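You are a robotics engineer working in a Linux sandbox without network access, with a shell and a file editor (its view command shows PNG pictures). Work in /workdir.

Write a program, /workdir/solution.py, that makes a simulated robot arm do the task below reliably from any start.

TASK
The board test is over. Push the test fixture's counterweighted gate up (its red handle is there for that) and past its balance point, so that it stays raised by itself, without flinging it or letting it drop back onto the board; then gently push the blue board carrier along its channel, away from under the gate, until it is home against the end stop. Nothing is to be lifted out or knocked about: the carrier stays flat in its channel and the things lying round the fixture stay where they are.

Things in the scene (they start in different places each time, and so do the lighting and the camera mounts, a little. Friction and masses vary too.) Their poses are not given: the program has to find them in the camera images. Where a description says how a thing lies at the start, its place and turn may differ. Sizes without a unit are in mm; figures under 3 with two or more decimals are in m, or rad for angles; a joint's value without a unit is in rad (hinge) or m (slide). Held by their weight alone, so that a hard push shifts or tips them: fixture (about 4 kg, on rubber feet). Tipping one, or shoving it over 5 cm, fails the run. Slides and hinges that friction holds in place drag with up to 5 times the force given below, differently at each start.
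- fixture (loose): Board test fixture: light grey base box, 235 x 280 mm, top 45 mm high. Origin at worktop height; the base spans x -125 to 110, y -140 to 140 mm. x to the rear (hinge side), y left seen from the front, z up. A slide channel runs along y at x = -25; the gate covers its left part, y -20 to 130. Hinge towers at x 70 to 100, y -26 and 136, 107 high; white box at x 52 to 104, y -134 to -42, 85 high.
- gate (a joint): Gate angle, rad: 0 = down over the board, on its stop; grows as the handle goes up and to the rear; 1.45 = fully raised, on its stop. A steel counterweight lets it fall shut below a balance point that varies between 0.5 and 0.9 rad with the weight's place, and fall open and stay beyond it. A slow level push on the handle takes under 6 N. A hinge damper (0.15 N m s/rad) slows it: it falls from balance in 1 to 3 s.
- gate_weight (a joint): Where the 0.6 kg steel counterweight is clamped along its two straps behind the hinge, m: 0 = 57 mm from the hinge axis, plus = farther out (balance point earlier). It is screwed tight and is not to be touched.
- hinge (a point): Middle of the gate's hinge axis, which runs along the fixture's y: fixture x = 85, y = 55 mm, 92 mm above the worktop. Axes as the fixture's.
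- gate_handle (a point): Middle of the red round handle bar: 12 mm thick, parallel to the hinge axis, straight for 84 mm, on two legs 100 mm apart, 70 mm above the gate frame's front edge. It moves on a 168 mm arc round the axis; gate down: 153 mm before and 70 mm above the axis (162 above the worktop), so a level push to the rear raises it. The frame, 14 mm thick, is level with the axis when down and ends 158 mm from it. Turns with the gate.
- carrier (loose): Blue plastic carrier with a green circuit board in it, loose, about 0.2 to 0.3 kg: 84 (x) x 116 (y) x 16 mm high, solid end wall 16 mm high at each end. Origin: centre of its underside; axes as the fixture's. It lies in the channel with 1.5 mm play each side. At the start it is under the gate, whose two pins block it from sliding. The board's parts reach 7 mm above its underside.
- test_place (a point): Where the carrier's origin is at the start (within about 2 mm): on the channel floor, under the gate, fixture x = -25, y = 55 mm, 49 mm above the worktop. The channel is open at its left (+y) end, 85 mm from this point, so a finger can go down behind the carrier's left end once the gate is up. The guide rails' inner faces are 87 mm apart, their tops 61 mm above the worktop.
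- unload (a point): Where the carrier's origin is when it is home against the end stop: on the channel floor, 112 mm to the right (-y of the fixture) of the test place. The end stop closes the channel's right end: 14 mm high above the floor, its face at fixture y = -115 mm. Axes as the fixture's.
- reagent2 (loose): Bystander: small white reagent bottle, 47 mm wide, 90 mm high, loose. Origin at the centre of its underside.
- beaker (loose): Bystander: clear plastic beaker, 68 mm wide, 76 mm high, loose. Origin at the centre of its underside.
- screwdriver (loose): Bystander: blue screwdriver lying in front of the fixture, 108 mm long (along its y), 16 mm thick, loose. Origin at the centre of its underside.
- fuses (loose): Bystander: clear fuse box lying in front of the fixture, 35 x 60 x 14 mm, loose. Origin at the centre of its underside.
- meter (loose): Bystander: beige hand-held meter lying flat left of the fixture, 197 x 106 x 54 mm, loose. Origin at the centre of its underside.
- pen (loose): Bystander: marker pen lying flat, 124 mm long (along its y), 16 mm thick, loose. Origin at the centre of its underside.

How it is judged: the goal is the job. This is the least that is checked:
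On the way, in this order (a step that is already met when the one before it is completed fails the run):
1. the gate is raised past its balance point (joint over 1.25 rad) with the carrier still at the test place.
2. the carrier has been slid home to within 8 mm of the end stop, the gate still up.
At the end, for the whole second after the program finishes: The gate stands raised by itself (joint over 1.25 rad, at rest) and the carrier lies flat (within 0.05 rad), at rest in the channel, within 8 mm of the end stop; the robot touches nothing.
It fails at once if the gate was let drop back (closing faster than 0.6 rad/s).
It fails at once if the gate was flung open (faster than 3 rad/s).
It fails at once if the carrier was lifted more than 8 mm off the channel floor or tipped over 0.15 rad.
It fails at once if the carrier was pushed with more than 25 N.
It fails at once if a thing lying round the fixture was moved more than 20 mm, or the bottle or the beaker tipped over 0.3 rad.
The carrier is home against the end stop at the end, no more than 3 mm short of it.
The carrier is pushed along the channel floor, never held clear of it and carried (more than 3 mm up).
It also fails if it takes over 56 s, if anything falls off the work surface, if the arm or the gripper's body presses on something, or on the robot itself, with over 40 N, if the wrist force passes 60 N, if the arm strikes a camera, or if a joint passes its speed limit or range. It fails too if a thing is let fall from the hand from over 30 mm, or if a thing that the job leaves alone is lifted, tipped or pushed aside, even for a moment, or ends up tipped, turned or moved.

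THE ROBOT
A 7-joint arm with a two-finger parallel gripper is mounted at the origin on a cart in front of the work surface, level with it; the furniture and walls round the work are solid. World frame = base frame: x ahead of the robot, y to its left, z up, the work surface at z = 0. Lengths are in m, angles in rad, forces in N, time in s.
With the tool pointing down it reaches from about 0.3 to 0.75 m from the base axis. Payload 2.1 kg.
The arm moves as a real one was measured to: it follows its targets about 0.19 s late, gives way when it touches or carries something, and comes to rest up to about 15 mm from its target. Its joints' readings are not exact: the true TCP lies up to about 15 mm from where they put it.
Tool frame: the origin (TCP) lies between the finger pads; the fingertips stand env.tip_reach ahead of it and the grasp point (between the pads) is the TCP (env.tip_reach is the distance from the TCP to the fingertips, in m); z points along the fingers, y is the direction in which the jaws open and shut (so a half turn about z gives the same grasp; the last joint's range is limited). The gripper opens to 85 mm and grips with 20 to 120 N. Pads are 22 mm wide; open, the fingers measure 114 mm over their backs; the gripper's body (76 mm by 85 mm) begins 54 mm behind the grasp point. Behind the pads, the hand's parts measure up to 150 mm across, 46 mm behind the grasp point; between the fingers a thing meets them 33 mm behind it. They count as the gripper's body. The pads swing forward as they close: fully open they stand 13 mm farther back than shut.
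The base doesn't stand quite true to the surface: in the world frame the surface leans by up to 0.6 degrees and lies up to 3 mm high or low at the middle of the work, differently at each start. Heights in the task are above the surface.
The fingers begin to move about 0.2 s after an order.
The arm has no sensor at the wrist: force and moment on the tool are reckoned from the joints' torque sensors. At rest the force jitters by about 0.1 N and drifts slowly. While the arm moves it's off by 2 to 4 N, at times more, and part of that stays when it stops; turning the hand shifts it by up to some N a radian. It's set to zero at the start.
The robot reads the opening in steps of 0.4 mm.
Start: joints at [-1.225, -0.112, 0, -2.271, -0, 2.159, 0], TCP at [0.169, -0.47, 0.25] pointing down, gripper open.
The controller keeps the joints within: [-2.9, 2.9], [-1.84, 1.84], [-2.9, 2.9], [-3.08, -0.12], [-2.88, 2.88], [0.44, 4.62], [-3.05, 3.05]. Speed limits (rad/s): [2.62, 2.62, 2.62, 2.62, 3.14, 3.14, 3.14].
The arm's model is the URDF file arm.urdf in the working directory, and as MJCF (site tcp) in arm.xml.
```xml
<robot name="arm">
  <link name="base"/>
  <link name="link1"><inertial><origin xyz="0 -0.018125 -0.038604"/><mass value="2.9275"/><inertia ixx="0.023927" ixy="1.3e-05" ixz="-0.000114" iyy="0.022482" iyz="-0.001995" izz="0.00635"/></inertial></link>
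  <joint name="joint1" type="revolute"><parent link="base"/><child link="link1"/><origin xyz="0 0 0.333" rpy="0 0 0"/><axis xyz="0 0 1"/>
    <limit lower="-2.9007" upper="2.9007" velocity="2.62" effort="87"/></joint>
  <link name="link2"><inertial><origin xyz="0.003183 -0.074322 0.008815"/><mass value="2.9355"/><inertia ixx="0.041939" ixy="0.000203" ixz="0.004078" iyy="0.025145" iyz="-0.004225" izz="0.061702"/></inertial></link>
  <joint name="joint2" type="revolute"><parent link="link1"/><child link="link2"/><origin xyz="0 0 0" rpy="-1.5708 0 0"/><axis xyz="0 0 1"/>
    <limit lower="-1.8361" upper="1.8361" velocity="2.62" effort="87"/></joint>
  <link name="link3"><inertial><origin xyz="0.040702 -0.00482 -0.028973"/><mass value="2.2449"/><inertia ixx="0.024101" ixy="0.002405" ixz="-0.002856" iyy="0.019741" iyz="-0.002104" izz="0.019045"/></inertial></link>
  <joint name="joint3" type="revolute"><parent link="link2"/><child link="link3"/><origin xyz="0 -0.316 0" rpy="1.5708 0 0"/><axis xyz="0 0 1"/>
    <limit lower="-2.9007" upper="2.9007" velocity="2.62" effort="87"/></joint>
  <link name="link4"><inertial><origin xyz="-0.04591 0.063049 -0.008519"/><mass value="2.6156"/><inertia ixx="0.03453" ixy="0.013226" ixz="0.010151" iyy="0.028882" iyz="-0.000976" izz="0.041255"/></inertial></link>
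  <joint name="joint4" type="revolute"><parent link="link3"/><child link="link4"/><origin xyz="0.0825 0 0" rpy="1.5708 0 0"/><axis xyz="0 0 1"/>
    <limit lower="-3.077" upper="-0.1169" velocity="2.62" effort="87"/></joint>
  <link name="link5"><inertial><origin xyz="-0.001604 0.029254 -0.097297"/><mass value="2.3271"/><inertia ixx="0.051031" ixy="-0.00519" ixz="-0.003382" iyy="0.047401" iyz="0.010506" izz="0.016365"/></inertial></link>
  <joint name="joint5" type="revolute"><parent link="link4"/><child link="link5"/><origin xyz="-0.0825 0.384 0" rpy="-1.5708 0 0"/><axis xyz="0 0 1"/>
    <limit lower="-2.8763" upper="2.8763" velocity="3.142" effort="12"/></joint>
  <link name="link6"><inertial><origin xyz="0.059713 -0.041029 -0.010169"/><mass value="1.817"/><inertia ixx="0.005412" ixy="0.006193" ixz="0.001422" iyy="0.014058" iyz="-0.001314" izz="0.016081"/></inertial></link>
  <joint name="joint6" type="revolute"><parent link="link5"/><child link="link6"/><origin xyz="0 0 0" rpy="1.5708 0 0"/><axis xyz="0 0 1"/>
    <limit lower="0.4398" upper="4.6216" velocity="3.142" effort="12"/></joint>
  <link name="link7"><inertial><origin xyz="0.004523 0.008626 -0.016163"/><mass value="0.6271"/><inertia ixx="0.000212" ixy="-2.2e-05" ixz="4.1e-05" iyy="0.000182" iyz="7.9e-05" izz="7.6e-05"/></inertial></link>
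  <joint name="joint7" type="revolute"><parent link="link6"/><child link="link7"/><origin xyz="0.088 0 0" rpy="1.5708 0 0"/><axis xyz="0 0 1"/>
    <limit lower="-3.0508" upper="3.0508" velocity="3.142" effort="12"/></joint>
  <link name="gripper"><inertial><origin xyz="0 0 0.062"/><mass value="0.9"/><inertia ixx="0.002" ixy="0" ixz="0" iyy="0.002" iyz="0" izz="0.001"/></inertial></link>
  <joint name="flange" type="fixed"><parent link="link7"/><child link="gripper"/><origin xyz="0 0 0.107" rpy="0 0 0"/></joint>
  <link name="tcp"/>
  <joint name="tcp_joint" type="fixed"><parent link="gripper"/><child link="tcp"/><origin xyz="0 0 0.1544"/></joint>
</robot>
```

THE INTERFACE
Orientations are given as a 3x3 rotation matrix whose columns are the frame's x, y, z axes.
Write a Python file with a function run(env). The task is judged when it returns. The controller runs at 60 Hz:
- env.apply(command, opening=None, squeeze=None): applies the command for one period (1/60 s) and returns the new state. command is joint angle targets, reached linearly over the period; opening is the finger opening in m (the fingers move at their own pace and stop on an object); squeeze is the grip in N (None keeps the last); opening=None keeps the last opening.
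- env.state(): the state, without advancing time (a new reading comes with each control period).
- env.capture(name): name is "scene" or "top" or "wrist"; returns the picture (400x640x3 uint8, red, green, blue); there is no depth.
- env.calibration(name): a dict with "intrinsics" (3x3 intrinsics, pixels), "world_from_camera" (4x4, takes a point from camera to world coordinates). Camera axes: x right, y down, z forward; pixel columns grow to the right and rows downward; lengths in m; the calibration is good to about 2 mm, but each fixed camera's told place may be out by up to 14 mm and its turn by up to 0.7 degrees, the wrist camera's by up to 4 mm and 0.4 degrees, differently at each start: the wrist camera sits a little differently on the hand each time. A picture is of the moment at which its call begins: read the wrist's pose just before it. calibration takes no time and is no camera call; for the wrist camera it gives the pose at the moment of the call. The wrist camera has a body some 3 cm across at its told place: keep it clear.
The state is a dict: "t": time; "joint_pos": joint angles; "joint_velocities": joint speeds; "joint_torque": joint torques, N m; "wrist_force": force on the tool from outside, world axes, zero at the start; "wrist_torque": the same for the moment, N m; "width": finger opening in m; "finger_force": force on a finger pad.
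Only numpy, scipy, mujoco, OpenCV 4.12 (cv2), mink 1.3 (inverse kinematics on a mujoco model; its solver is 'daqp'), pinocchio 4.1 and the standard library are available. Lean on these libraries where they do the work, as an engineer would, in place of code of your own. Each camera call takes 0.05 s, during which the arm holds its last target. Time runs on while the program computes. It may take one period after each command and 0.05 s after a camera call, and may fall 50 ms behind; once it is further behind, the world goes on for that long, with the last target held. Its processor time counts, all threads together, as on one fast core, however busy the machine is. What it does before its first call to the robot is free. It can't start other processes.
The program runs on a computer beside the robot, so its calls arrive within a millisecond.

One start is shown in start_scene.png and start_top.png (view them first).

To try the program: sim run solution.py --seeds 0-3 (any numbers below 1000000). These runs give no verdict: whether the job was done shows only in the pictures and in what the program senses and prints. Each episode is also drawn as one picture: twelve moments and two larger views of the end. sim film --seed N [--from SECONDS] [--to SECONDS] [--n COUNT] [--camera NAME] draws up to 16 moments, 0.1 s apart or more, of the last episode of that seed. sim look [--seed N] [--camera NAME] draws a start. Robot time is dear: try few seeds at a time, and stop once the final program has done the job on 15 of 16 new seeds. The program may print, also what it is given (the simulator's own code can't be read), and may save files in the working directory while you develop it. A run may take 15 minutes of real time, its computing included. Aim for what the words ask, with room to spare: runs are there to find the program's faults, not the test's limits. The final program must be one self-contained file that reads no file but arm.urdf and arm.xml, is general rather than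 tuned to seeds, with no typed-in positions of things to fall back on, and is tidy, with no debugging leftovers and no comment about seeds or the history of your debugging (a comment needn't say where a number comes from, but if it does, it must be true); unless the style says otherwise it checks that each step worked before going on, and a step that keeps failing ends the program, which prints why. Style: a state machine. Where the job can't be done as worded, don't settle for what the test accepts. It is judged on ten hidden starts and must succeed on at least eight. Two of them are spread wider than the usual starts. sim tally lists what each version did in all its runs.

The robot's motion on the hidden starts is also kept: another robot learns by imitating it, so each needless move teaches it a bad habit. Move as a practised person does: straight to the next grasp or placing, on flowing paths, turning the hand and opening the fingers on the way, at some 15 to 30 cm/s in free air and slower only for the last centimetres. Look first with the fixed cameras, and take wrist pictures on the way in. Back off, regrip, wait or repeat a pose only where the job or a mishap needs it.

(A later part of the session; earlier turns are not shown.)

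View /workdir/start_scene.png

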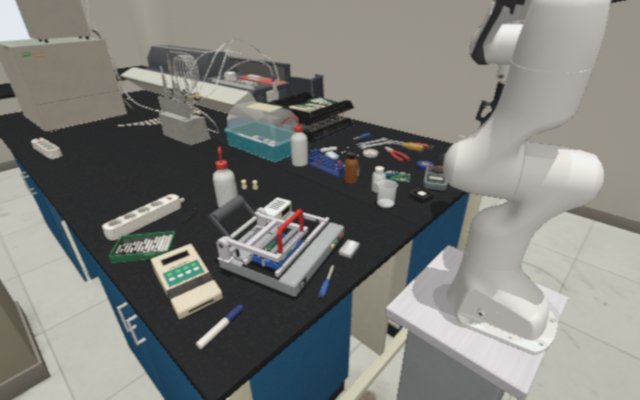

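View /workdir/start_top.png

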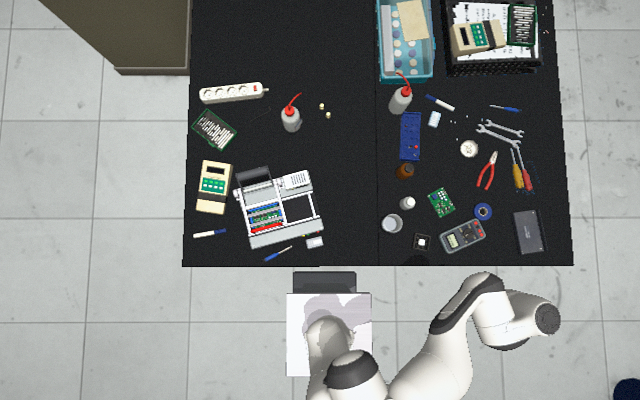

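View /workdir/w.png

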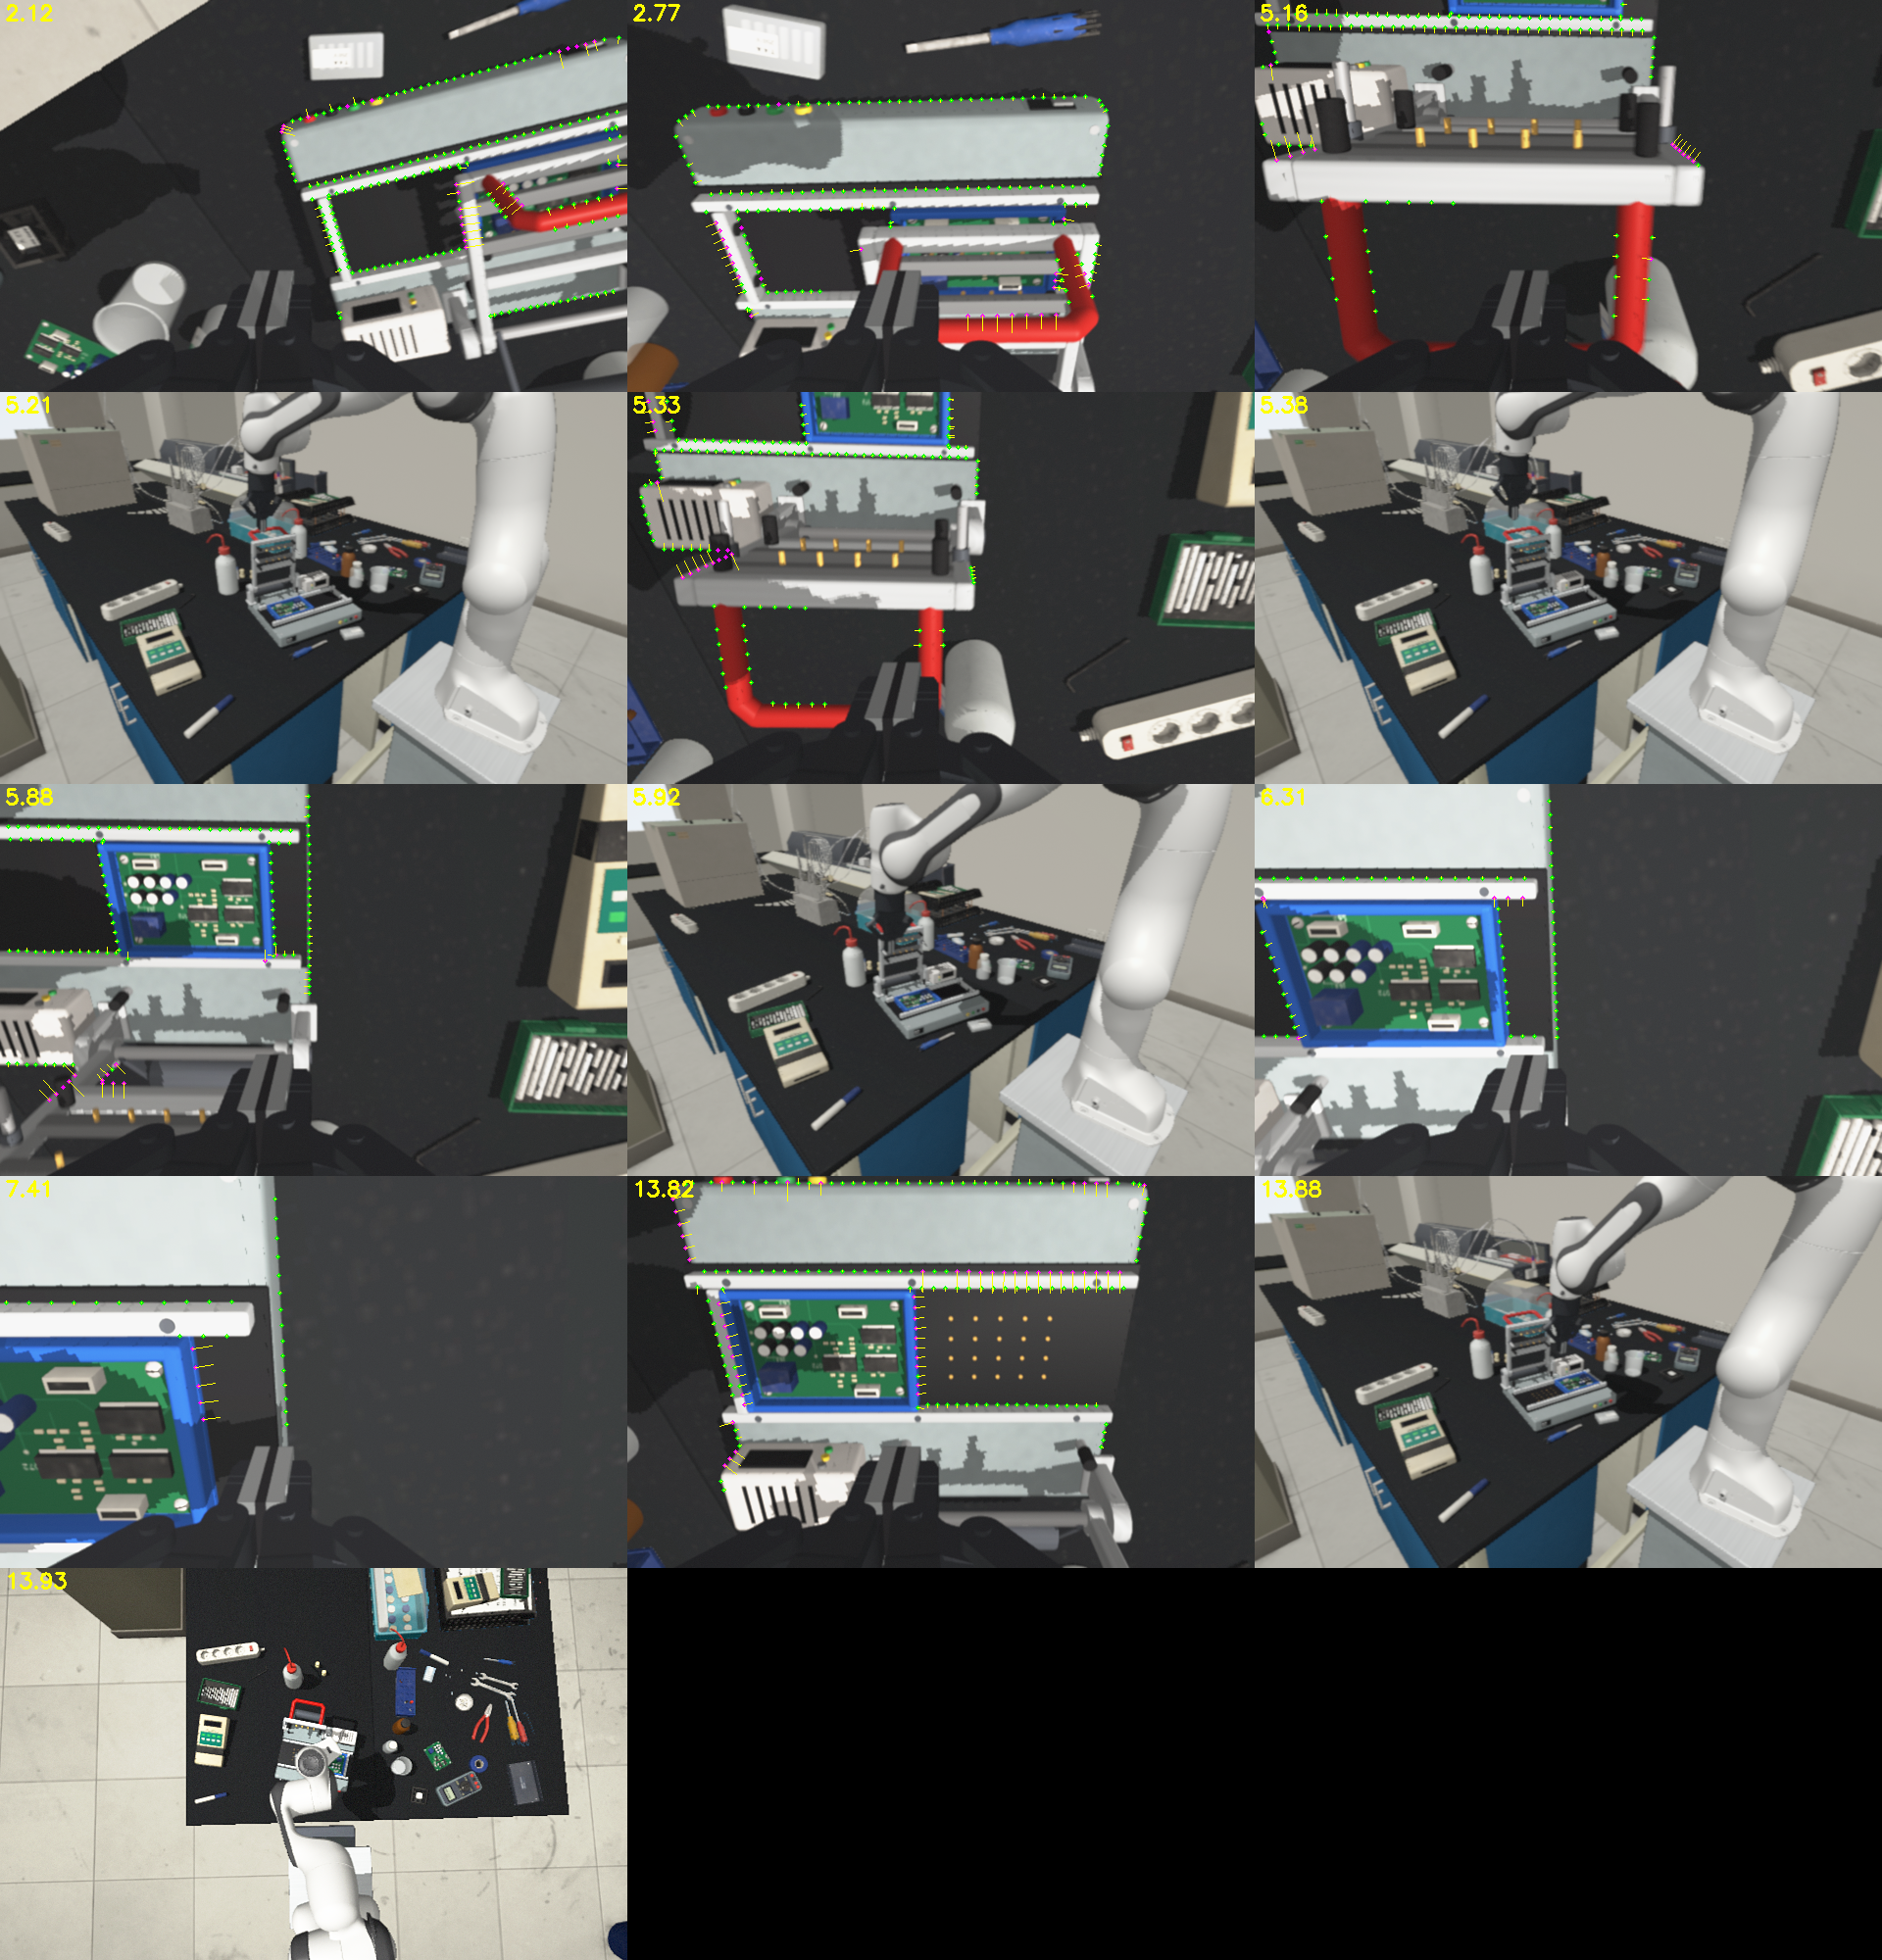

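```bash
cd /workdir; cat > solution.py <<'E'
"""Push the test fixture's gate up, then push the board carrier home against its end stop.

The fixture is found by fitting a box model to its outline, first in the fixed cameras and then in
wrist pictures taken on the way in. Both pushes are made with the shut fingers, along paths given in
the fixture's frame. The states are the methods of Job; each returns the next one.
"""
from collections import Counter, deque

import cv2
import mink
import mujoco
import numpy as np
from scipy.interpolate import BPoly
from scipy.spatial.transform import Rotation

cv2.setNumThreads(1)

# ------------------------------------------------------------------ the fixture, in its own frame
HINGE = np.array([0.085, 0.055, 0.092])
HANDLE_ARC = 0.168
HANDLE_PHASE = np.arctan2(70, 153)      # the handle's elevation over the hinge axis, gate down
HANDLE_RADIUS = 0.006
GATE_DOWN, GATE_RAISED, GATE_STOP = 0.0, 1.25, 1.45
CHANNEL_X, FLOOR_Z = -0.025, 0.049
TEST_Y, HOME_Y = 0.055, -0.057          # the carrier's origin at the start and at the end stop
CARRIER_HALF, CARRIER_HEIGHT = 0.058, 0.016

DARK, GREY, WHITE, RED, BLUE, MIXED = range(6)
# Body, colour and the x, y, z ranges in mm, with the gate down and the carrier at the test place.
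# The sizes are as they look in the pictures: rounded edges take a little off.
BOXES = [
    ("base", DARK, -400, 400, -400, 400, -10, 0),                   # worktop
    ("base", GREY, -124.3, 108.5, -138.9, 138.9, 10.3, 44),         # base box
    ("base", DARK, -80, 30, -137, 137, 44, 49),                     # channel floor
    ("base", WHITE, -76, -69, -135, 135, 49.3, 60.7),               # guide rails
    ("base", WHITE, 19, 26, -135, 135, 49.3, 60.7),
    ("base", WHITE, -68.5, 18.5, -122.6, -115.5, 49.3, 62.7),       # end stop
    ("base", WHITE, 52.5, 103.5, -133.2, -42.8, 44, 84.4),          # white box
    ("base", MIXED, 60, 104, -34, -19, 45, 107),                    # hinge towers
    ("base", MIXED, 60, 104, 129, 144, 45, 107),
    ("gate", WHITE, -73, 85, -15.6, -5.9, 87, 99),                  # frame
    ("gate", WHITE, -73, 85, 115.9, 125.6, 87, 99),
    ("gate", WHITE, -73, -61, -5.9, 115.9, 87, 99),
    ("gate", WHITE, 18, 30, -5, 115, 85, 97),
    ("gate", MIXED, -48, -36, -5, 115, 84, 91),                     # probe bars
    ("gate", MIXED, -13, -1, -5, 115, 84, 91),
    ("gate", MIXED, 90, 160, -2, 112, 85, 165),                     # counterweight
    ("carrier", BLUE, -67, 17, -3, 113, 49, 65),
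]
# The handle's bar and its two legs, from end to end in mm.
HANDLE_BARS = np.array([[(-68, 13, 162), (-68, 97, 162)],
                        [(-68, 5, 104), (-68, 5, 152)],
                        [(-68, 105, 104), (-68, 105, 152)]]) / 1000

# How far a fit may be expected to move the fixture's frame: x, y, z in m, then three angles.
FIXED_SPREAD = np.array([0.03, 0.03, 0.004, 0.004, 0.004, 0.1])
FIRST_WRIST_SPREAD = np.array([0.03, 0.03, 0.02, 0.015, 0.015, 0.05])
NEXT_WRIST_SPREAD = np.array([0.008, 0.008, 0.005, 0.01, 0.01, 0.015])
GOOD_FIT = 0.55                         # least share of the outline that a fit must find

# ------------------------------------------------------------------ the robot and its moves
PERIOD = 1 / 60
TOOL_DOWN = np.diag([1.0, -1.0, -1.0])
PAD_HALF_WIDTH = 0.011
FINGER_BACK, TIP_BACK = 0.0145, 0.007   # from the TCP to a shut finger's back, and to its thin tip's
FREE_SPEED = 0.27
GATE_LEAVE = 1.28                       # followed this far, the gate's frame cannot catch up with the fingers
CARRIER_TILT = 0.14                     # leans the hand away from the raised gate's pins
TIP_HEIGHT = 0.007                      # of the fingertips over the channel floor while pushing
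STOP_FORCE = 5.0                        # over the sliding force, when the carrier is at the end stop
FORCE_LIMIT = 20.0
HOME_TOLERANCE = 0.002
ATTEMPTS = 3


class Failure(Exception):
    """The job cannot go on."""


def pose(rotation=np.eye(3), position=(0, 0, 0)):
    matrix = np.eye(4)
    matrix[:3, :3], matrix[:3, 3] = rotation, position
    return matrix


def turn(axes, angles):
    return Rotation.from_euler(axes, angles).as_matrix()


def transform(matrix, points):
    return points @ matrix[:3, :3].T + matrix[:3, 3]


def shifted(frame, step):
    """The frame moved by a translation and a rotation vector given in its own axes."""
    return frame @ pose(Rotation.from_rotvec(step[3:]).as_matrix(), step[:3])


def handle_point(gate):
    angle = HANDLE_PHASE + gate
    return HINGE + HANDLE_ARC * np.array([-np.cos(angle), 0, np.sin(angle)])


def bezier(*controls):
    return BPoly(np.array(controls, float)[:, None], [0, 1])(np.linspace(0, 1, 80))


# ------------------------------------------------------------------ seeing
class Picture:
    """A camera picture, split into layers of brightness, redness and blueness, with its calibration."""

    def __init__(self, rgb, calibration, from_wrist):
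        self.intrinsics = np.asarray(calibration["intrinsics"])
        self.world_from_camera = np.asarray(calibration["world_from_camera"])
        self.eye = self.world_from_camera[:3, 3]
        self.from_wrist = from_wrist
        r, g, b = cv2.split(cv2.GaussianBlur(rgb.astype(np.float32), (0, 0), 0.7))
        self.bright = cv2.min(r, cv2.min(g, b))
        self.red = np.maximum(r - cv2.max(g, b), 0)
        self.blue = np.maximum(b - cv2.max(r, g), 0)

    def project(self, frame, points):
        seen = transform(np.linalg.inv(self.world_from_camera) @ frame, points) @ self.intrinsics.T
        return seen[:, :2] / np.maximum(seen[:, 2:], 1e-3)

    def rays(self, frame, pixels):
        """The camera's place and its directions through the pixels, in the given frame."""
        camera = np.linalg.inv(frame) @ self.world_from_camera
        return camera[:3, 3], np.c_[pixels, np.ones(len(pixels))] @ (camera[:3, :3] @ np.linalg.inv(self.intrinsics)).T

    def on_level(self, frame, pixels, z):
        """Where the pixels' rays meet the height z of the given frame."""
        eye, rays = self.rays(frame, pixels)
        return eye + rays * (z - eye[2]) / rays[:, 2:]

    def in_view(self, pixels, margin=4):
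        u, v = pixels.T
        height, width = self.bright.shape
        inside = (u > margin) & (u < width - margin) & (v > margin) & (v < height - margin)
        if self.from_wrist:             # leave out the hand and the shut fingers
            inside &= (v < 325) & ~((v > 252) & (u > 205) & (u < 345))
        return inside

    def sample(self, pixels, is_red):
        """Redness or brightness, row by row, at an (n, m, 2) array of pixels."""
        red, bright = (cv2.remap(layer, pixels.astype(np.float32), None, cv2.INTER_LINEAR,
                                 borderMode=cv2.BORDER_REPLICATE) for layer in (self.red, self.bright))
        return np.where(is_red[:, None], red, bright)


class FixtureModel:
    """Predicts where a picture shows the fixture's bright parts against dark, and its red handle."""

    def __init__(self):
        geoms = {"base": "", "gate": "", "carrier": ""}
        colours, edges = [], []         # an edge is: part, start, end, signed radius of a round bar
        for part, (body, colour, *spans) in enumerate(BOXES):
            spans = np.reshape(spans, (3, 2)) / 1000
            centre, half = spans.mean(1), np.diff(spans).ravel() / 2
            geoms[body] += '<geom name="%d" type="box" pos="%f %f %f" size="%f %f %f"/>' % (part, *centre, *half)
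            colours.append(colour)
            if colour in (GREY, WHITE):
                for axis, along in enumerate(np.diag(half)):
                    for signs in ((1, 1), (1, -1), (-1, 1), (-1, -1)):
                        middle = centre + half * np.insert(signs, axis, 0)
                        edges.append((part, middle - along, middle + along, 0))
        for part, ends in enumerate(HANDLE_BARS, len(BOXES)):
            geoms["gate"] += '<geom name="%d" type="capsule" fromto="%f %f %f %f %f %f" size="%f"/>' % (
                part, *ends.ravel(), HANDLE_RADIUS)
            colours.append(RED)
            edges += [(part, *ends, side * HANDLE_RADIUS) for side in (1, -1)]
        self.model = mujoco.MjModel.from_xml_string(
            '<mujoco><worldbody>{base}<body><joint axis="0 1 0" pos="{0} {1} {2}"/>{gate}</body>'
            '<body><joint type="slide" axis="0 1 0"/>{carrier}</body></worldbody></mujoco>'.format(*HINGE, **geoms))
        self.data = mujoco.MjData(self.model)
        geom_of_part = [self.model.geom(str(part)).id for part in range(len(colours))]
        self.colour = np.full(len(colours) + 1, DARK)       # the last entry is for a ray that misses
        self.colour[geom_of_part] = colours

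        samples = []
        for part, start, end, radius in edges:
            length = np.linalg.norm(end - start)
            for point in np.linspace(start, end, int(length / 0.007) + 1)[1:-1]:
                samples.append((geom_of_part[part], point, (end - start) / length, radius))
        self.geom, self.point, self.tangent, self.radius = map(np.array, zip(*samples))
        self.body = self.model.geom_bodyid[self.geom]

    def geoms_at(self, picture, frame, pixels):
        eye, rays = picture.rays(frame, pixels)
        eye, hits = eye.copy(), np.zeros((len(rays), 1), np.int32)
        for ray, hit in zip(rays, hits):
            mujoco.mj_ray(self.model, self.data, eye, ray, None, 1, -1, hit)
        return hits.ravel()

    def outline(self, picture, frame, gate, carrier):
        """The visible outline's points, their outward normals in the picture, and which are red."""
        self.data.qpos[:] = gate, carrier - TEST_Y
        mujoco.mj_kinematics(self.model, self.data)
        axes = self.data.xmat[self.body].reshape(-1, 3, 3)
        point = np.einsum("nij,nj->ni", axes, self.point) + self.data.xpos[self.body]
        tangent = np.einsum("nij,nj->ni", axes, self.tangent)
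        across = np.cross(tangent, point - transform(np.linalg.inv(frame), picture.eye))
        point += self.radius[:, None] * across / np.linalg.norm(across, axis=1, keepdims=True)

        pixel = picture.project(frame, point)
        normal = (picture.project(frame, point + 1e-3 * tangent) - pixel)[:, ::-1] * (1, -1)
        normal /= np.linalg.norm(normal, axis=1, keepdims=True) + 1e-9
        shown = picture.in_view(pixel)
        point, pixel, normal, geom = point[shown], pixel[shown], normal[shown], self.geom[shown]

        # Rays to both sides of each point tell whether it is on the outline, and against what.
        offsets = np.array([-2.5, -0.2, 0.2, 2.5])[:, None, None]
        hit = self.geoms_at(picture, frame, (pixel + offsets * normal).reshape(-1, 2)).reshape(4, len(point))
        flip = hit[2] == geom
        hit[:, flip], normal[flip] = hit[::-1, flip], -normal[flip]
        is_red, beyond = self.colour[geom] == RED, self.colour[hit[2:]]
        contrast = np.where(is_red, beyond != RED, (beyond == DARK) | (beyond == BLUE))
        keep = (hit[1] == geom) & contrast.all(0)
        return point[keep], normal[keep], is_red[keep]


def find_edges(picture, pixel, normal, is_red, reach):
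    """The offset along each normal to where the picture falls off, and whether it does."""
    steps = np.arange(-reach - 1, reach + 1.25, 0.5)
    profile = picture.sample(pixel[:, None] + steps[:, None] * normal[:, None], is_red)
    fall = profile[:, :-2] - profile[:, 2:]
    # A fall into the dark is preferred to one into a shadow on a bright part.
    beyond = profile[:, np.minimum(np.arange(fall.shape[1]) + 4, len(steps) - 1)]
    best = 1 + np.argmax((fall / (beyond + 30))[:, 1:-1], axis=1)
    rows = np.arange(len(best))
    for side in (1, -1, 1, -1):
        best = np.clip(best + side * (fall[rows, best + side] > fall[rows, best]), 1, fall.shape[1] - 2)
    before, peak, after = (fall[rows, best + side] for side in (-1, 0, 1))
    vertex = np.clip(0.5 * (after - before) / np.maximum(2 * peak - before - after, 1e-3), -1, 1)
    return steps[best + 1] + 0.5 * vertex, peak > 6


def best_shift(picture, pixel, normal, is_red, reach):
    """The shift in pixels that best lays the outline on the picture's edges."""
    slopes = [[np.pad(np.clip(cv2.Sobel(layer, -1, *order) / 8, -15, 15), reach) for order in ((1, 0), (0, 1))]
              for layer in (picture.bright, picture.red)]
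    size = 2 * reach + 1
    score = np.zeros((size, size), np.float32)
    for (u, v), (nu, nv), red in zip(pixel.round().astype(int), normal.astype(np.float32), is_red):
        slope_u, slope_v = slopes[int(red)]
        score -= nu * slope_u[v:v + size, u:u + size] + nv * slope_v[v:v + size, u:u + size]
    return np.array(cv2.minMaxLoc(cv2.GaussianBlur(score, (0, 0), 1.5))[3]) - reach


def fit_fixture(model, picture, frame, gate, carrier, spread, search=0):
    """Refine the fixture's frame, first searching so many pixels round it.

    Returns the frame and the share of the outline that lies on edges of the picture.
    """
    point, normal, is_red = model.outline(picture, frame, gate, carrier)
    if search and len(point):
        middle = point.mean(0, keepdims=True)
        shift = best_shift(picture, picture.project(frame, point), normal, is_red, search)
        moved = picture.on_level(frame, picture.project(frame, middle) + shift, middle[0, 2])
        frame = frame @ pose(position=(moved - middle)[0])
        point, normal, is_red = model.outline(picture, frame, gate, carrier)
    if len(point) < 30:
        return frame, 0.0
    total, prior = np.zeros(6), np.diag(1 / spread ** 2)
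    for reach in (7, 4, 2.5, 2):
        pixel = picture.project(frame, point)
        offset, found = find_edges(picture, pixel, normal, is_red, reach)
        jacobian = np.stack([((picture.project(shifted(frame, nudge), point) - pixel) * normal).sum(1) / 1e-5
                             for nudge in 1e-5 * np.eye(6)], axis=1)
        step = np.zeros(6)
        for scale in (reach, reach / 2, reach / 4, reach / 4):      # robust least squares
            weighted = jacobian.T * (found / (1 + ((offset - jacobian @ step) / scale) ** 2))
            step = np.linalg.solve(weighted @ jacobian + prior, weighted @ offset - prior @ total)
        frame, total = shifted(frame, step), total + step
    return frame, np.mean(found & (np.abs(offset - jacobian @ step) < 1.2))


def search_fixture(model, picture):
    """Try each red bar seen from above as the handle. Returns the best frame and its outline's share."""
    _, labels, stats, _ = cv2.connectedComponentsWithStats((picture.red > 45).astype(np.uint8))
    handle = handle_point(GATE_DOWN)
    best = None, 0.0
    for label in np.flatnonzero(stats[1:, cv2.CC_STAT_AREA] >= 25) + 1:
        spots = picture.on_level(np.eye(4), np.argwhere(labels == label)[:, ::-1], handle[2])
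        middle = spots.mean(0)
        along = np.linalg.svd(spots - middle, full_matrices=False)[2][0]
        if not (0.07 < np.ptp(spots @ along) < 0.16 and np.hypot(*middle[:2]) < 0.8):
            continue
        along *= np.sign(np.cross(middle, along)[2])        # the fixture's front is towards the robot
        rotation = turn("z", np.arctan2(-along[0], along[1]))
        frame = pose(rotation, middle - rotation @ handle)
        for search in (6, 0):
            frame, share = fit_fixture(model, picture, frame, GATE_DOWN, TEST_Y, FIXED_SPREAD, search)
        if share > best[1]:
            best = frame, share
    return best


def measure_gate(picture, frame):
    """The gate's angle at which the handle lies on red, or None if the handle is not seen."""
    points = np.vstack([np.linspace(*ends, 12) for ends in HANDLE_BARS]) - HINGE
    angles = np.linspace(GATE_DOWN, GATE_STOP, 59)
    scores = []
    for angle in angles:
        pixels = picture.project(frame, points @ turn("y", angle).T + HINGE)
        u, v = pixels[picture.in_view(pixels)].round().astype(int).T
        scores.append(np.minimum(picture.red[v, u] / 40, 1).mean() if len(u) >= 10 else 0)
    scores = np.array(scores)
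    return np.median(angles[scores > scores.max() - 0.01]) if scores.max() > 0.7 else None


def measure_carrier(picture, frame):
    """The y of the carrier's origin, from its blue left end, or None if that is not seen."""
    pixels = np.argwhere(picture.blue > 30)[:, ::-1]
    pixels = pixels[picture.in_view(pixels)]
    top, bottom = (picture.on_level(frame, pixels, z) for z in (FLOOR_Z + CARRIER_HEIGHT, FLOOR_Z))
    # The end's outline is its top or its bottom edge, whichever gives the smaller y.
    y = np.minimum(top[:, 1], bottom[:, 1])
    strip = np.floor((top[:, 0] - CHANNEL_X) / 0.005)
    ends = [y[inside].max() for k in range(-6, 6) if (inside := (strip == k) & (np.abs(y) < 0.14)).any()]
    if len(ends) < 5:
        return None
    carrier = np.median(ends) - CARRIER_HALF
    return carrier if HOME_Y - 0.006 < carrier < TEST_Y + 0.015 else None


# ------------------------------------------------------------------ moving
class Arm:
    """Makes the soft, lagging arm track a smooth stream of tool poses, with the fingers shut."""

    DELAY = 4                           # periods until the arm answers a command
    LAG = np.array([0.11, 0.16, 0.13, 0.15, 0.115, 0.13, 0.13])                     # s
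    INERTIA = np.array([0.006, 0.012, 0.006, 0.006, 0.003, 0.003, 0.003])           # s^2
    FRICTION = np.array([0.012, 0.007, 0.005, 0.016, 0.017, 0.013, 0.012])          # rad

    def __init__(self, env):
        self.env = env
        model = mujoco.MjModel.from_xml_path("arm.xml")
        model.jnt_range[:] += (0.06, -0.06)
        self.reference, self.measured = mink.Configuration(model), mink.Configuration(model)
        self.reference.update(env.state()["joint_pos"])
        self.tool_task = mink.FrameTask("tcp", "site", position_cost=1.0, orientation_cost=0.3)
        self.elbow_task = mink.PostureTask(model, cost=[0, 0, 0.01, 0, 0, 0, 0])
        self.elbow_task.set_target(self.reference.q)
        self.limits = [mink.ConfigurationLimit(model)]
        self.range = model.jnt_range + (-0.04, 0.04)
        self.velocity, self.acceleration, self.integral = np.zeros((3, 7))
        self.past = deque([self.reference.q], maxlen=self.DELAY + 2)
        self.forces = deque([np.zeros(3)], maxlen=4)

    def tool(self):
        self.measured.update(self.env.state()["joint_pos"])
        return self.measured.get_transform_frame_to_world("tcp", "site").as_matrix()

    def force(self):
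        return np.mean(self.forces, axis=0)

    def advance(self, target):
        """Move the joints' reference on by one period, to the given tool pose."""
        self.tool_task.set_target(mink.SE3.from_matrix(target))
        velocity = mink.solve_ik(self.reference, [self.tool_task, self.elbow_task], PERIOD, "daqp", 1e-6,
                                 limits=self.limits)
        velocity /= max(1, np.abs(velocity).max() / 1.6)
        self.reference.integrate_inplace(velocity, PERIOD)
        self.acceleration += 0.5 * ((velocity - self.velocity) / PERIOD - self.acceleration)
        self.velocity = velocity
        self.past.append(self.reference.q)

    def servo(self):
        """One control period: feed-forward for lag and friction, mild feedback for the rest."""
        error = self.past[0] - self.env.state()["joint_pos"]
        self.integral = np.clip(self.integral + 2.5 * PERIOD * error, -0.04, 0.04)
        lead = (self.LAG * self.velocity + self.INERTIA * self.acceleration
                + self.FRICTION * np.tanh(self.velocity / 0.03))
        command = self.reference.q + lead + 0.6 * error + self.integral
        self.forces.append(self.env.apply(np.clip(command, *self.range.T), 0.0)["wrist_force"])


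class Motion:
    """Runs the hand along paths given in the fixture's frame.

    A path point holds the TCP's x, y and z, the fingers' tilt to the rear and the hand's turn about
    the vertical. A lead point runs along the path and the hand follows its moving average, so that
    each path flows into the next and new estimates of the fixture's frame blend in.
    """

    WEIGHTS = np.hanning(32)[1:-1] / np.hanning(32).sum()

    def __init__(self, env, frame):
        self.env, self.arm = env, Arm(env)
        self.frame = self.first_frame = frame
        self.correction = np.zeros(6)
        tool = np.linalg.inv(frame) @ self.arm.tool()
        heading, pitch, _ = Rotation.from_matrix(tool[:3, :3] @ TOOL_DOWN).as_euler("ZYX")
        self.lead = np.r_[tool[:3, 3], -pitch, heading]
        self.history = deque([np.r_[self.lead, self.correction]] * len(self.WEIGHTS), maxlen=len(self.WEIGHTS))
        self.clock = env.state()["t"]
        self.force_limit = FORCE_LIMIT
        self.plan([self.lead], 0.0)

    def plan(self, points, speed, first=None, last=None, acceleration=0.3):
        """Set the path from the lead point on, with a top speed and slower first and last speeds."""
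        self.points = np.vstack([self.lead, points])
        self.lengths = np.r_[0, np.cumsum(np.linalg.norm(np.diff(self.points[:, :3], axis=0), axis=1) + 1e-9)]
        self.profile = speed, first or speed, last or speed, acceleration
        self.progress = 0.0

    def remaining(self):
        return self.lengths[-1] - self.progress

    def tick(self):
        """One control period, after catching up with the time that pictures and computing took."""
        change = np.linalg.inv(self.first_frame) @ self.frame
        wanted = np.r_[change[:3, 3], Rotation.from_matrix(change[:3, :3]).as_rotvec()]
        top, first, last, acceleration = self.profile
        now = self.env.state()["t"]
        self.clock = max(self.clock, now - 6 * PERIOD)
        while self.clock < now + PERIOD / 2:
            self.clock += PERIOD
            speed = min(top, np.sqrt(first ** 2 + 2 * acceleration * self.progress),
                        np.sqrt(last ** 2 + 2 * acceleration * self.remaining()))
            self.progress = min(self.progress + speed * PERIOD, self.lengths[-1])
            self.lead = np.array([np.interp(self.progress, self.lengths, column) for column in self.points.T])
            self.correction += 0.12 * (wanted - self.correction)
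            self.history.append(np.r_[self.lead, self.correction])
            smooth = self.WEIGHTS @ self.history
            hand = pose(turn("ZY", [smooth[4], -smooth[3]]) @ TOOL_DOWN, smooth[:3])
            self.arm.advance(shifted(self.first_frame, smooth[5:]) @ hand)
        self.arm.servo()
        if np.linalg.norm(self.arm.force()) > self.force_limit:
            raise Failure("the hand met an unexpected force of over %.0f N" % self.force_limit)

    def run(self, until=lambda: False, linger=0.0):
        """Go to the path's end and linger there for some seconds. True if `until` came first."""
        while self.remaining() > 0 or linger > 0:
            linger -= PERIOD * (self.remaining() <= 0)
            self.tick()
            if until():
                return True
        return False

    def halt(self):
        """Give up the path and stop where the hand is being led now."""
        smooth = self.WEIGHTS @ self.history
        self.history.extend([smooth] * len(self.WEIGHTS))
        self.lead = smooth[:5]
        self.plan([self.lead], 0.0)

    def position(self):
        return (np.linalg.inv(self.frame) @ self.arm.tool())[:3, 3]

    def force(self):
        return self.arm.force() @ self.frame[:3, :3]


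def offset(x=0.0, y=0.0, z=0.0, tilt=0.0):
    return np.array([x, y, z, tilt, 0.0])


# ------------------------------------------------------------------ the job
class Job:
    def __init__(self, env):
        self.env = env
        self.model = FixtureModel()
        self.motion = None
        self.fixed_frames = {}          # the fixture's frame as each fixed camera sees it
        self.carrier = TEST_Y
        self.setbacks = Counter()

    def retry(self, reason, state):
        self.setbacks[reason] += 1
        if self.setbacks[reason] >= ATTEMPTS:
            raise Failure("%s, %d times" % (reason, ATTEMPTS))
        print("Trying again:", reason)
        return state

    def picture(self, camera):
        calibration = self.env.calibration(camera)
        return Picture(self.env.capture(camera), calibration, camera == "wrist")

    def look(self, gate, spread=NEXT_WRIST_SPREAD, search=0):
        """Refine the fixture's frame from a wrist picture. Returns the picture, or None if it does not fit."""
        picture = self.picture("wrist")
        frame, share = fit_fixture(self.model, picture, self.motion.frame, gate, self.carrier, spread, search)
        if share < GOOD_FIT:
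            return None
        self.motion.frame = frame
        return picture

    def gate_from_fixed_cameras(self):
        for camera, frame in self.fixed_frames.items():
            angle = measure_gate(self.picture(camera), frame)
            if angle is not None:
                return angle
        return None

    def on_handle(self, gate):
        """The path point with the pads' edges against the handle."""
        tilt = np.interp(gate, [GATE_DOWN, GATE_LEAVE], [0.32, 0.1])
        return np.r_[handle_point(gate) - (HANDLE_RADIUS + PAD_HALF_WIDTH) * np.array([np.cos(tilt), 0, np.sin(tilt)]),
                     tilt, 0]

    def in_channel(self, y):
        """The path point with the fingertips just over the channel floor."""
        reach = self.env.tip_reach * np.cos(CARRIER_TILT) + PAD_HALF_WIDTH * np.sin(CARRIER_TILT)
        return offset(CHANNEL_X - self.env.tip_reach * np.sin(CARRIER_TILT), y, FLOOR_Z + TIP_HEIGHT + reach, CARRIER_TILT)

    def behind_carrier(self):
        return self.in_channel(self.carrier + CARRIER_HALF + FINGER_BACK + 0.011)

    def rise_to(self, z):
        """After a mishap: stop, and go straight up."""
        self.motion.halt()
        self.motion.plan([self.motion.lead + offset(z=max(z - self.motion.lead[2], 0))], 0.12)
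        self.motion.run(linger=0.5)

    # The states, in their usual order.
    def locate(self):
        frame, share = search_fixture(self.model, self.picture("top"))
        if share < GOOD_FIT:
            return self.retry("the top camera does not show the fixture", self.locate)
        self.fixed_frames["top"] = frame
        from_scene, share = fit_fixture(self.model, self.picture("scene"), frame, GATE_DOWN, TEST_Y, FIXED_SPREAD, 18)
        if share >= GOOD_FIT:
            self.fixed_frames["scene"] = from_scene
        middle = np.mean([seen[:2, 3] for seen in self.fixed_frames.values()], axis=0)
        self.motion = Motion(self.env, pose(turn("z", np.arctan2(frame[1, 0], frame[0, 0])), (*middle, 0)))
        return self.approach_handle

    def approach_handle(self):
        """Swing in over the bench, dip in front of the handle and meet it on the way up."""
        motion, start, goal = self.motion, self.motion.lead, self.on_handle(GATE_DOWN)
        dip = goal + offset(x=-0.018, z=-0.008)
        swing = bezier(start, start + 0.45 * (goal - start) + offset(x=0.05, z=0.08, tilt=-0.1),
                       goal + offset(x=-0.02, y=-0.02, z=0.2, tilt=-0.1), dip + offset(x=-0.035, z=0.005), dip)
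        scoop = bezier(dip, goal + offset(x=-0.007, z=-0.009), goal)
        motion.plan(np.vstack([swing, scoop]), FREE_SPEED, first=0.1, last=0.04, acceleration=0.22)
        motion.run(until=lambda: motion.remaining() < 0.18)
        self.look(GATE_DOWN, FIRST_WRIST_SPREAD, search=50)
        motion.run(until=lambda: motion.remaining() < 0.07)
        if not (self.look(GATE_DOWN) or self.look(GATE_DOWN, FIRST_WRIST_SPREAD, search=70)):
            self.rise_to(0.3)
            return self.retry("the wrist camera does not show the fixture", self.approach_handle)
        motion.run()
        return self.raise_gate

    def raise_gate(self):
        """Follow the handle's arc well past the balance point."""
        arc = [self.on_handle(gate) for gate in np.linspace(GATE_DOWN, GATE_LEAVE, 60)]
        self.motion.plan(arc, 0.18, first=0.04, last=0.15, acceleration=0.2)
        self.motion.run()
        return self.leave_gate

    def leave_gate(self):
        """Lift off the handle and over the gate's edge, making sure that the gate stands."""
        motion, start, goal = self.motion, self.motion.lead, self.behind_carrier()
        path = bezier(start, start + offset(x=0.04, z=0.01), start + offset(x=0.02, y=0.02, z=0.11),
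                      goal + offset(x=-0.02, z=0.3), goal + offset(z=0.13), goal)
        motion.plan(path, 0.23, first=0.13, last=0.04, acceleration=0.25)
        motion.run(until=lambda: motion.progress > 0.11)
        gate = measure_gate(self.picture("wrist"), motion.frame)
        return self.reach_behind_carrier if gate is not None and gate > GATE_RAISED else self.recheck_gate

    def reach_behind_carrier(self):
        """Go on along the planned path, down behind the carrier's left end."""
        motion = self.motion
        motion.run(until=lambda: motion.position()[2] < 0.21)
        picture = self.look(GATE_STOP, search=15)
        carrier = measure_carrier(picture, motion.frame) if picture else None
        if carrier is None:
            self.rise_to(0.24)
            return self.retry("the wrist camera does not show the carrier", self.return_to_carrier)
        if abs(carrier - self.carrier) > 0.004:
            self.carrier = carrier
            return self.retry("the carrier is not where it was expected", self.return_to_carrier)
        free = motion.force()
        if motion.run(until=lambda: motion.force()[2] - free[2] > 8):
            self.rise_to(0.24)
            return self.retry("the fingers met something on the way down", self.return_to_carrier)
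        return self.push_carrier

    def push_carrier(self):
        """Slide the carrier along, slowly at first and at last, until the end stop is felt."""
        motion = self.motion
        home = HOME_Y + CARRIER_HALF + TIP_BACK
        slow_from = home + FINGER_BACK - TIP_BACK + 0.008
        forces = []

        def at_stop():
            position, force = motion.position(), motion.force()
            if position[1] > slow_from or not forces:
                forces.append(force[1])
            # The fingers' backs have a ledge that may rest on the carrier: give way, not press.
            excess = position[2] - motion.points[-1, 2]
            if force[2] > 3 and 0 < excess < 0.004 and motion.points[-1, 2] < self.in_channel(0)[2] + 0.003:
                motion.points[:, 2] += 0.1 * excess
            return position[1] <= slow_from and force[1] - np.median(forces[-30:]) > STOP_FORCE

        motion.plan([self.in_channel(min(slow_from, motion.lead[1]))], 0.1, first=0.035, last=0.025, acceleration=0.12)
        if not motion.run(until=at_stop):
            motion.plan([motion.lead + offset(y=home - 0.012 - motion.lead[1])], 0.022)
            motion.run(until=at_stop, linger=0.5)
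        motion.halt()
        return self.withdraw

    def withdraw(self):
        """Ease off the carrier and rise to where the wrist camera sees the whole channel."""
        start = self.motion.lead
        self.motion.plan(bezier(start, start + offset(y=0.025), start + offset(y=0.02, z=0.04),
                                start + offset(x=-0.01, y=0.02, z=0.125)), 0.18, first=0.05, last=0.08)
        self.motion.run(linger=0.5)
        return self.inspect

    def inspect(self):
        self.carrier = HOME_Y
        picture = self.look(GATE_STOP, search=15)
        carrier = measure_carrier(picture, self.motion.frame) if picture else None
        if carrier is None:
            return self.retry("the carrier's final place is not to be seen", self.inspect)
        self.carrier = carrier
        gate = self.gate_from_fixed_cameras()
        if gate is None:
            return self.retry("the gate's final angle is not to be seen", self.inspect)
        if gate < GATE_RAISED:
            raise Failure("the gate has come down again, to %.2f rad" % gate)
        if carrier - HOME_Y > HOME_TOLERANCE:
            return self.retry("the carrier is short of the end stop", self.return_to_carrier)
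        print("Done: gate at %.2f rad, carrier %.1f mm from the end stop." % (gate, 1000 * (carrier - HOME_Y)))
        return None

    # The states that follow a mishap.
    def recheck_gate(self):
        """Wait clear of the gate until it has settled on one of its stops, and go on from there."""
        self.rise_to(0.34)
        self.motion.run(linger=2.5)
        gate = self.gate_from_fixed_cameras()
        if gate is None:
            return self.retry("the gate's angle is not to be seen", self.recheck_gate)
        if gate > GATE_RAISED:
            return self.return_to_carrier
        if gate > 0.1:
            return self.retry("the gate stands part-way up", self.recheck_gate)
        return self.retry("the gate did not stay up", self.approach_handle)

    def return_to_carrier(self):
        start, goal = self.motion.lead, self.behind_carrier()
        over = goal + offset(z=max(start[2] - goal[2], 0.1))
        self.motion.plan(bezier(start, over, over, goal), 0.15, first=0.08, last=0.04, acceleration=0.2)
        return self.reach_behind_carrier


def run(env):
    job = Job(env)
    state = job.locate
    try:
        while state:
            state = state()
    except Failure as failure:
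        print("Stopped in %s: %s." % (state.__name__, failure))
        if job.motion:
            job.motion.force_limit = np.inf
            job.rise_to(job.motion.position()[2] + 0.05)
E
cat > wrap.py <<'E'

_run=run
def run(env):
    import pickle,glob,time
    np.set_printoptions(precision=1,suppress=True,linewidth=200)
    log=[];pics=[];G=globals();J=[]
    t0=Motion.tick
    def tick(s):
        t0(s); st=env.state(); log.append((st['t'],s.position(),(s.WEIGHTS@s.history)[:5],s.force(),st['joint_pos'],s.arm.past[0]-st['joint_pos'],s.arm.tool()[:3,3],G.get('ST')))
    Motion.tick=tick
    p0=Picture.__init__
    def pi(s,rgb,c,w): p0(s,rgb,c,w); pics.append(['wrist' if w else 'fixed',rgb,c,env.state()['t']])
    Picture.__init__=pi
    f0=fit_fixture
    def ff(m,p,fr,g,c,sp,search=0):
        f,q=f0(m,p,fr,g,c,sp,search); pics[-1][4:]=[f,g,c]
        if p.from_wrist: print('fit %.2f'%env.state()['t'],J[0].motion.position()*1e3,round(q,2),f[:3,3]*1e3,Rotation.from_matrix(f[:3,:3]).as_euler('xyz')*1e3,'d',(np.linalg.inv(fr)@f)[:3,3]*1e3)
        return f,q
    G['fit_fixture']=ff
    for n in ('measure_gate','measure_carrier'):
        def w(*a,f=G[n],n=n):
            r=f(*a); print(n,r if r is None else round(r,4),end='; '); return r
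        G[n]=w
    i0=Job.__init__
    def ji(s,e): i0(s,e); J.append(s)
    Job.__init__=ji
    for n in 'approach_handle raise_gate leave_gate reach_behind_carrier push_carrier withdraw'.split():
        def w(s,f=getattr(Job,n),n=n):
            G['ST']=n
            if n=='push_carrier': G['PF']=s.motion.frame
            if n=='withdraw': print('stop at',s.motion.position()*1e3)
            return f(s)
        w.__name__=n; setattr(Job,n,w)
    _run(env)
    for n in dict.fromkeys(l[7] for l in log):
        F=np.array([l[3] for l in log if l[7]==n]); print(n[:8],F[np.linalg.norm(F,axis=1).argmax()],end=' ')
    print()
    if TOUCH:
        G['ST']='touch';j=J[0];m=j.motion;m.frame=G['PF'];e=j.in_channel(.035)
        m.plan([e+offset(z=.03),e],.15,last=.03);m.run(linger=.5);fz=m.force()[2];m.plan([e-offset(z=.02)],.01);m.run(until=lambda:m.force()[2]-fz>4)
        print('true tip height in push %.1f'%((e[2]-m.position()[2])*1e3)); j.rise_to(.12)
    import os
    pickle.dump((log,pics),open(f"data/r{len(glob.glob('data/r*'))}_{os.getpid()}_{int(J[0].fixed_frames['top'][0,3]*1e3)}.pkl",'wb'))
E
(cat solution.py; echo TOUCH=1; cat wrap.py) > dev.py; sim run dev.py --seeds 2-3; ls -t data | head -3
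```

```text
seed 2: stopped at 4.62 s: the program stopped with an error, or used up its computing time (4.62 s)
  peaks (forces smoothed over 0.04 s; joint_speed as a share of its limit): {'wrist_N': 15.42, 'joint_speed': 0.3}
  printed:
    Traceback (most recent call last):
      File "/workdir/dev.py", line 702, in run
        G['ST']='touch';j=J[0];m=j.motion;m.frame=G['PF'];e=j.in_channel(.035)
                                                  ~^^^^^^
    KeyError: 'PF'
    fit 2.47 [-126.4 -111.   271.9] 0.87 [530.   31.6   6.6] [  -4.7  -21.6 -237.9] d [ 15.7 -12.5   6.6]
    fit 2.95 [-125.     8.3  223. ] 0.88 [530.5  37.7   6.7] [   8.6  -18.4 -233.5] d [-0.9  6.1  0.1]
    Stopped in raise_gate: the hand met an unexpected force of over 20 N.
    approach [ 0.  -2.  -0.3] raise_ga [-15.4  -0.7  10.4] 
seed 3: stopped at 4.70 s: the program stopped with an error, or used up its computing time (4.7 s)
  peaks (forces smoothed over 0.04 s; joint_speed as a share of its limit): {'wrist_N': 14.82, 'joint_speed': 0.35}
  printed:
    Traceback (most recent call last):
      File "/workdir/dev.py", line 702, in run
        G['ST']='touch';j=J[0];m=j.motion;m.frame=G['PF'];e=j.in_channel(.035)
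                                                  ~^^^^^^
    KeyError: 'PF'
    fit 2.53 [-151.3 -105.9  271.7] 0.89 [476.4 114.5   5.3] [-15.4 -28.2  38.6] d [ 9.8 -5.9  5.3]
    fit 3.00 [-131.7    6.2  225. ] 0.88 [476.  121.2   6.9] [ -4.5 -28.6  41.1] d [-0.1  6.7  1.7]
    Stopped in raise_gate: the hand met an unexpected force of over 20 N.
    approach [-2.6 -0.4 -2.5] raise_ga [-16.7  -1.5   7.5] 
seed 2 drawn, picture: /workdir/pics/film_16_2.png
seed 3 drawn, picture: /workdir/pics/film_16_3.png
2 run
r0.pkl
p2.pkl
s11.pkl
```

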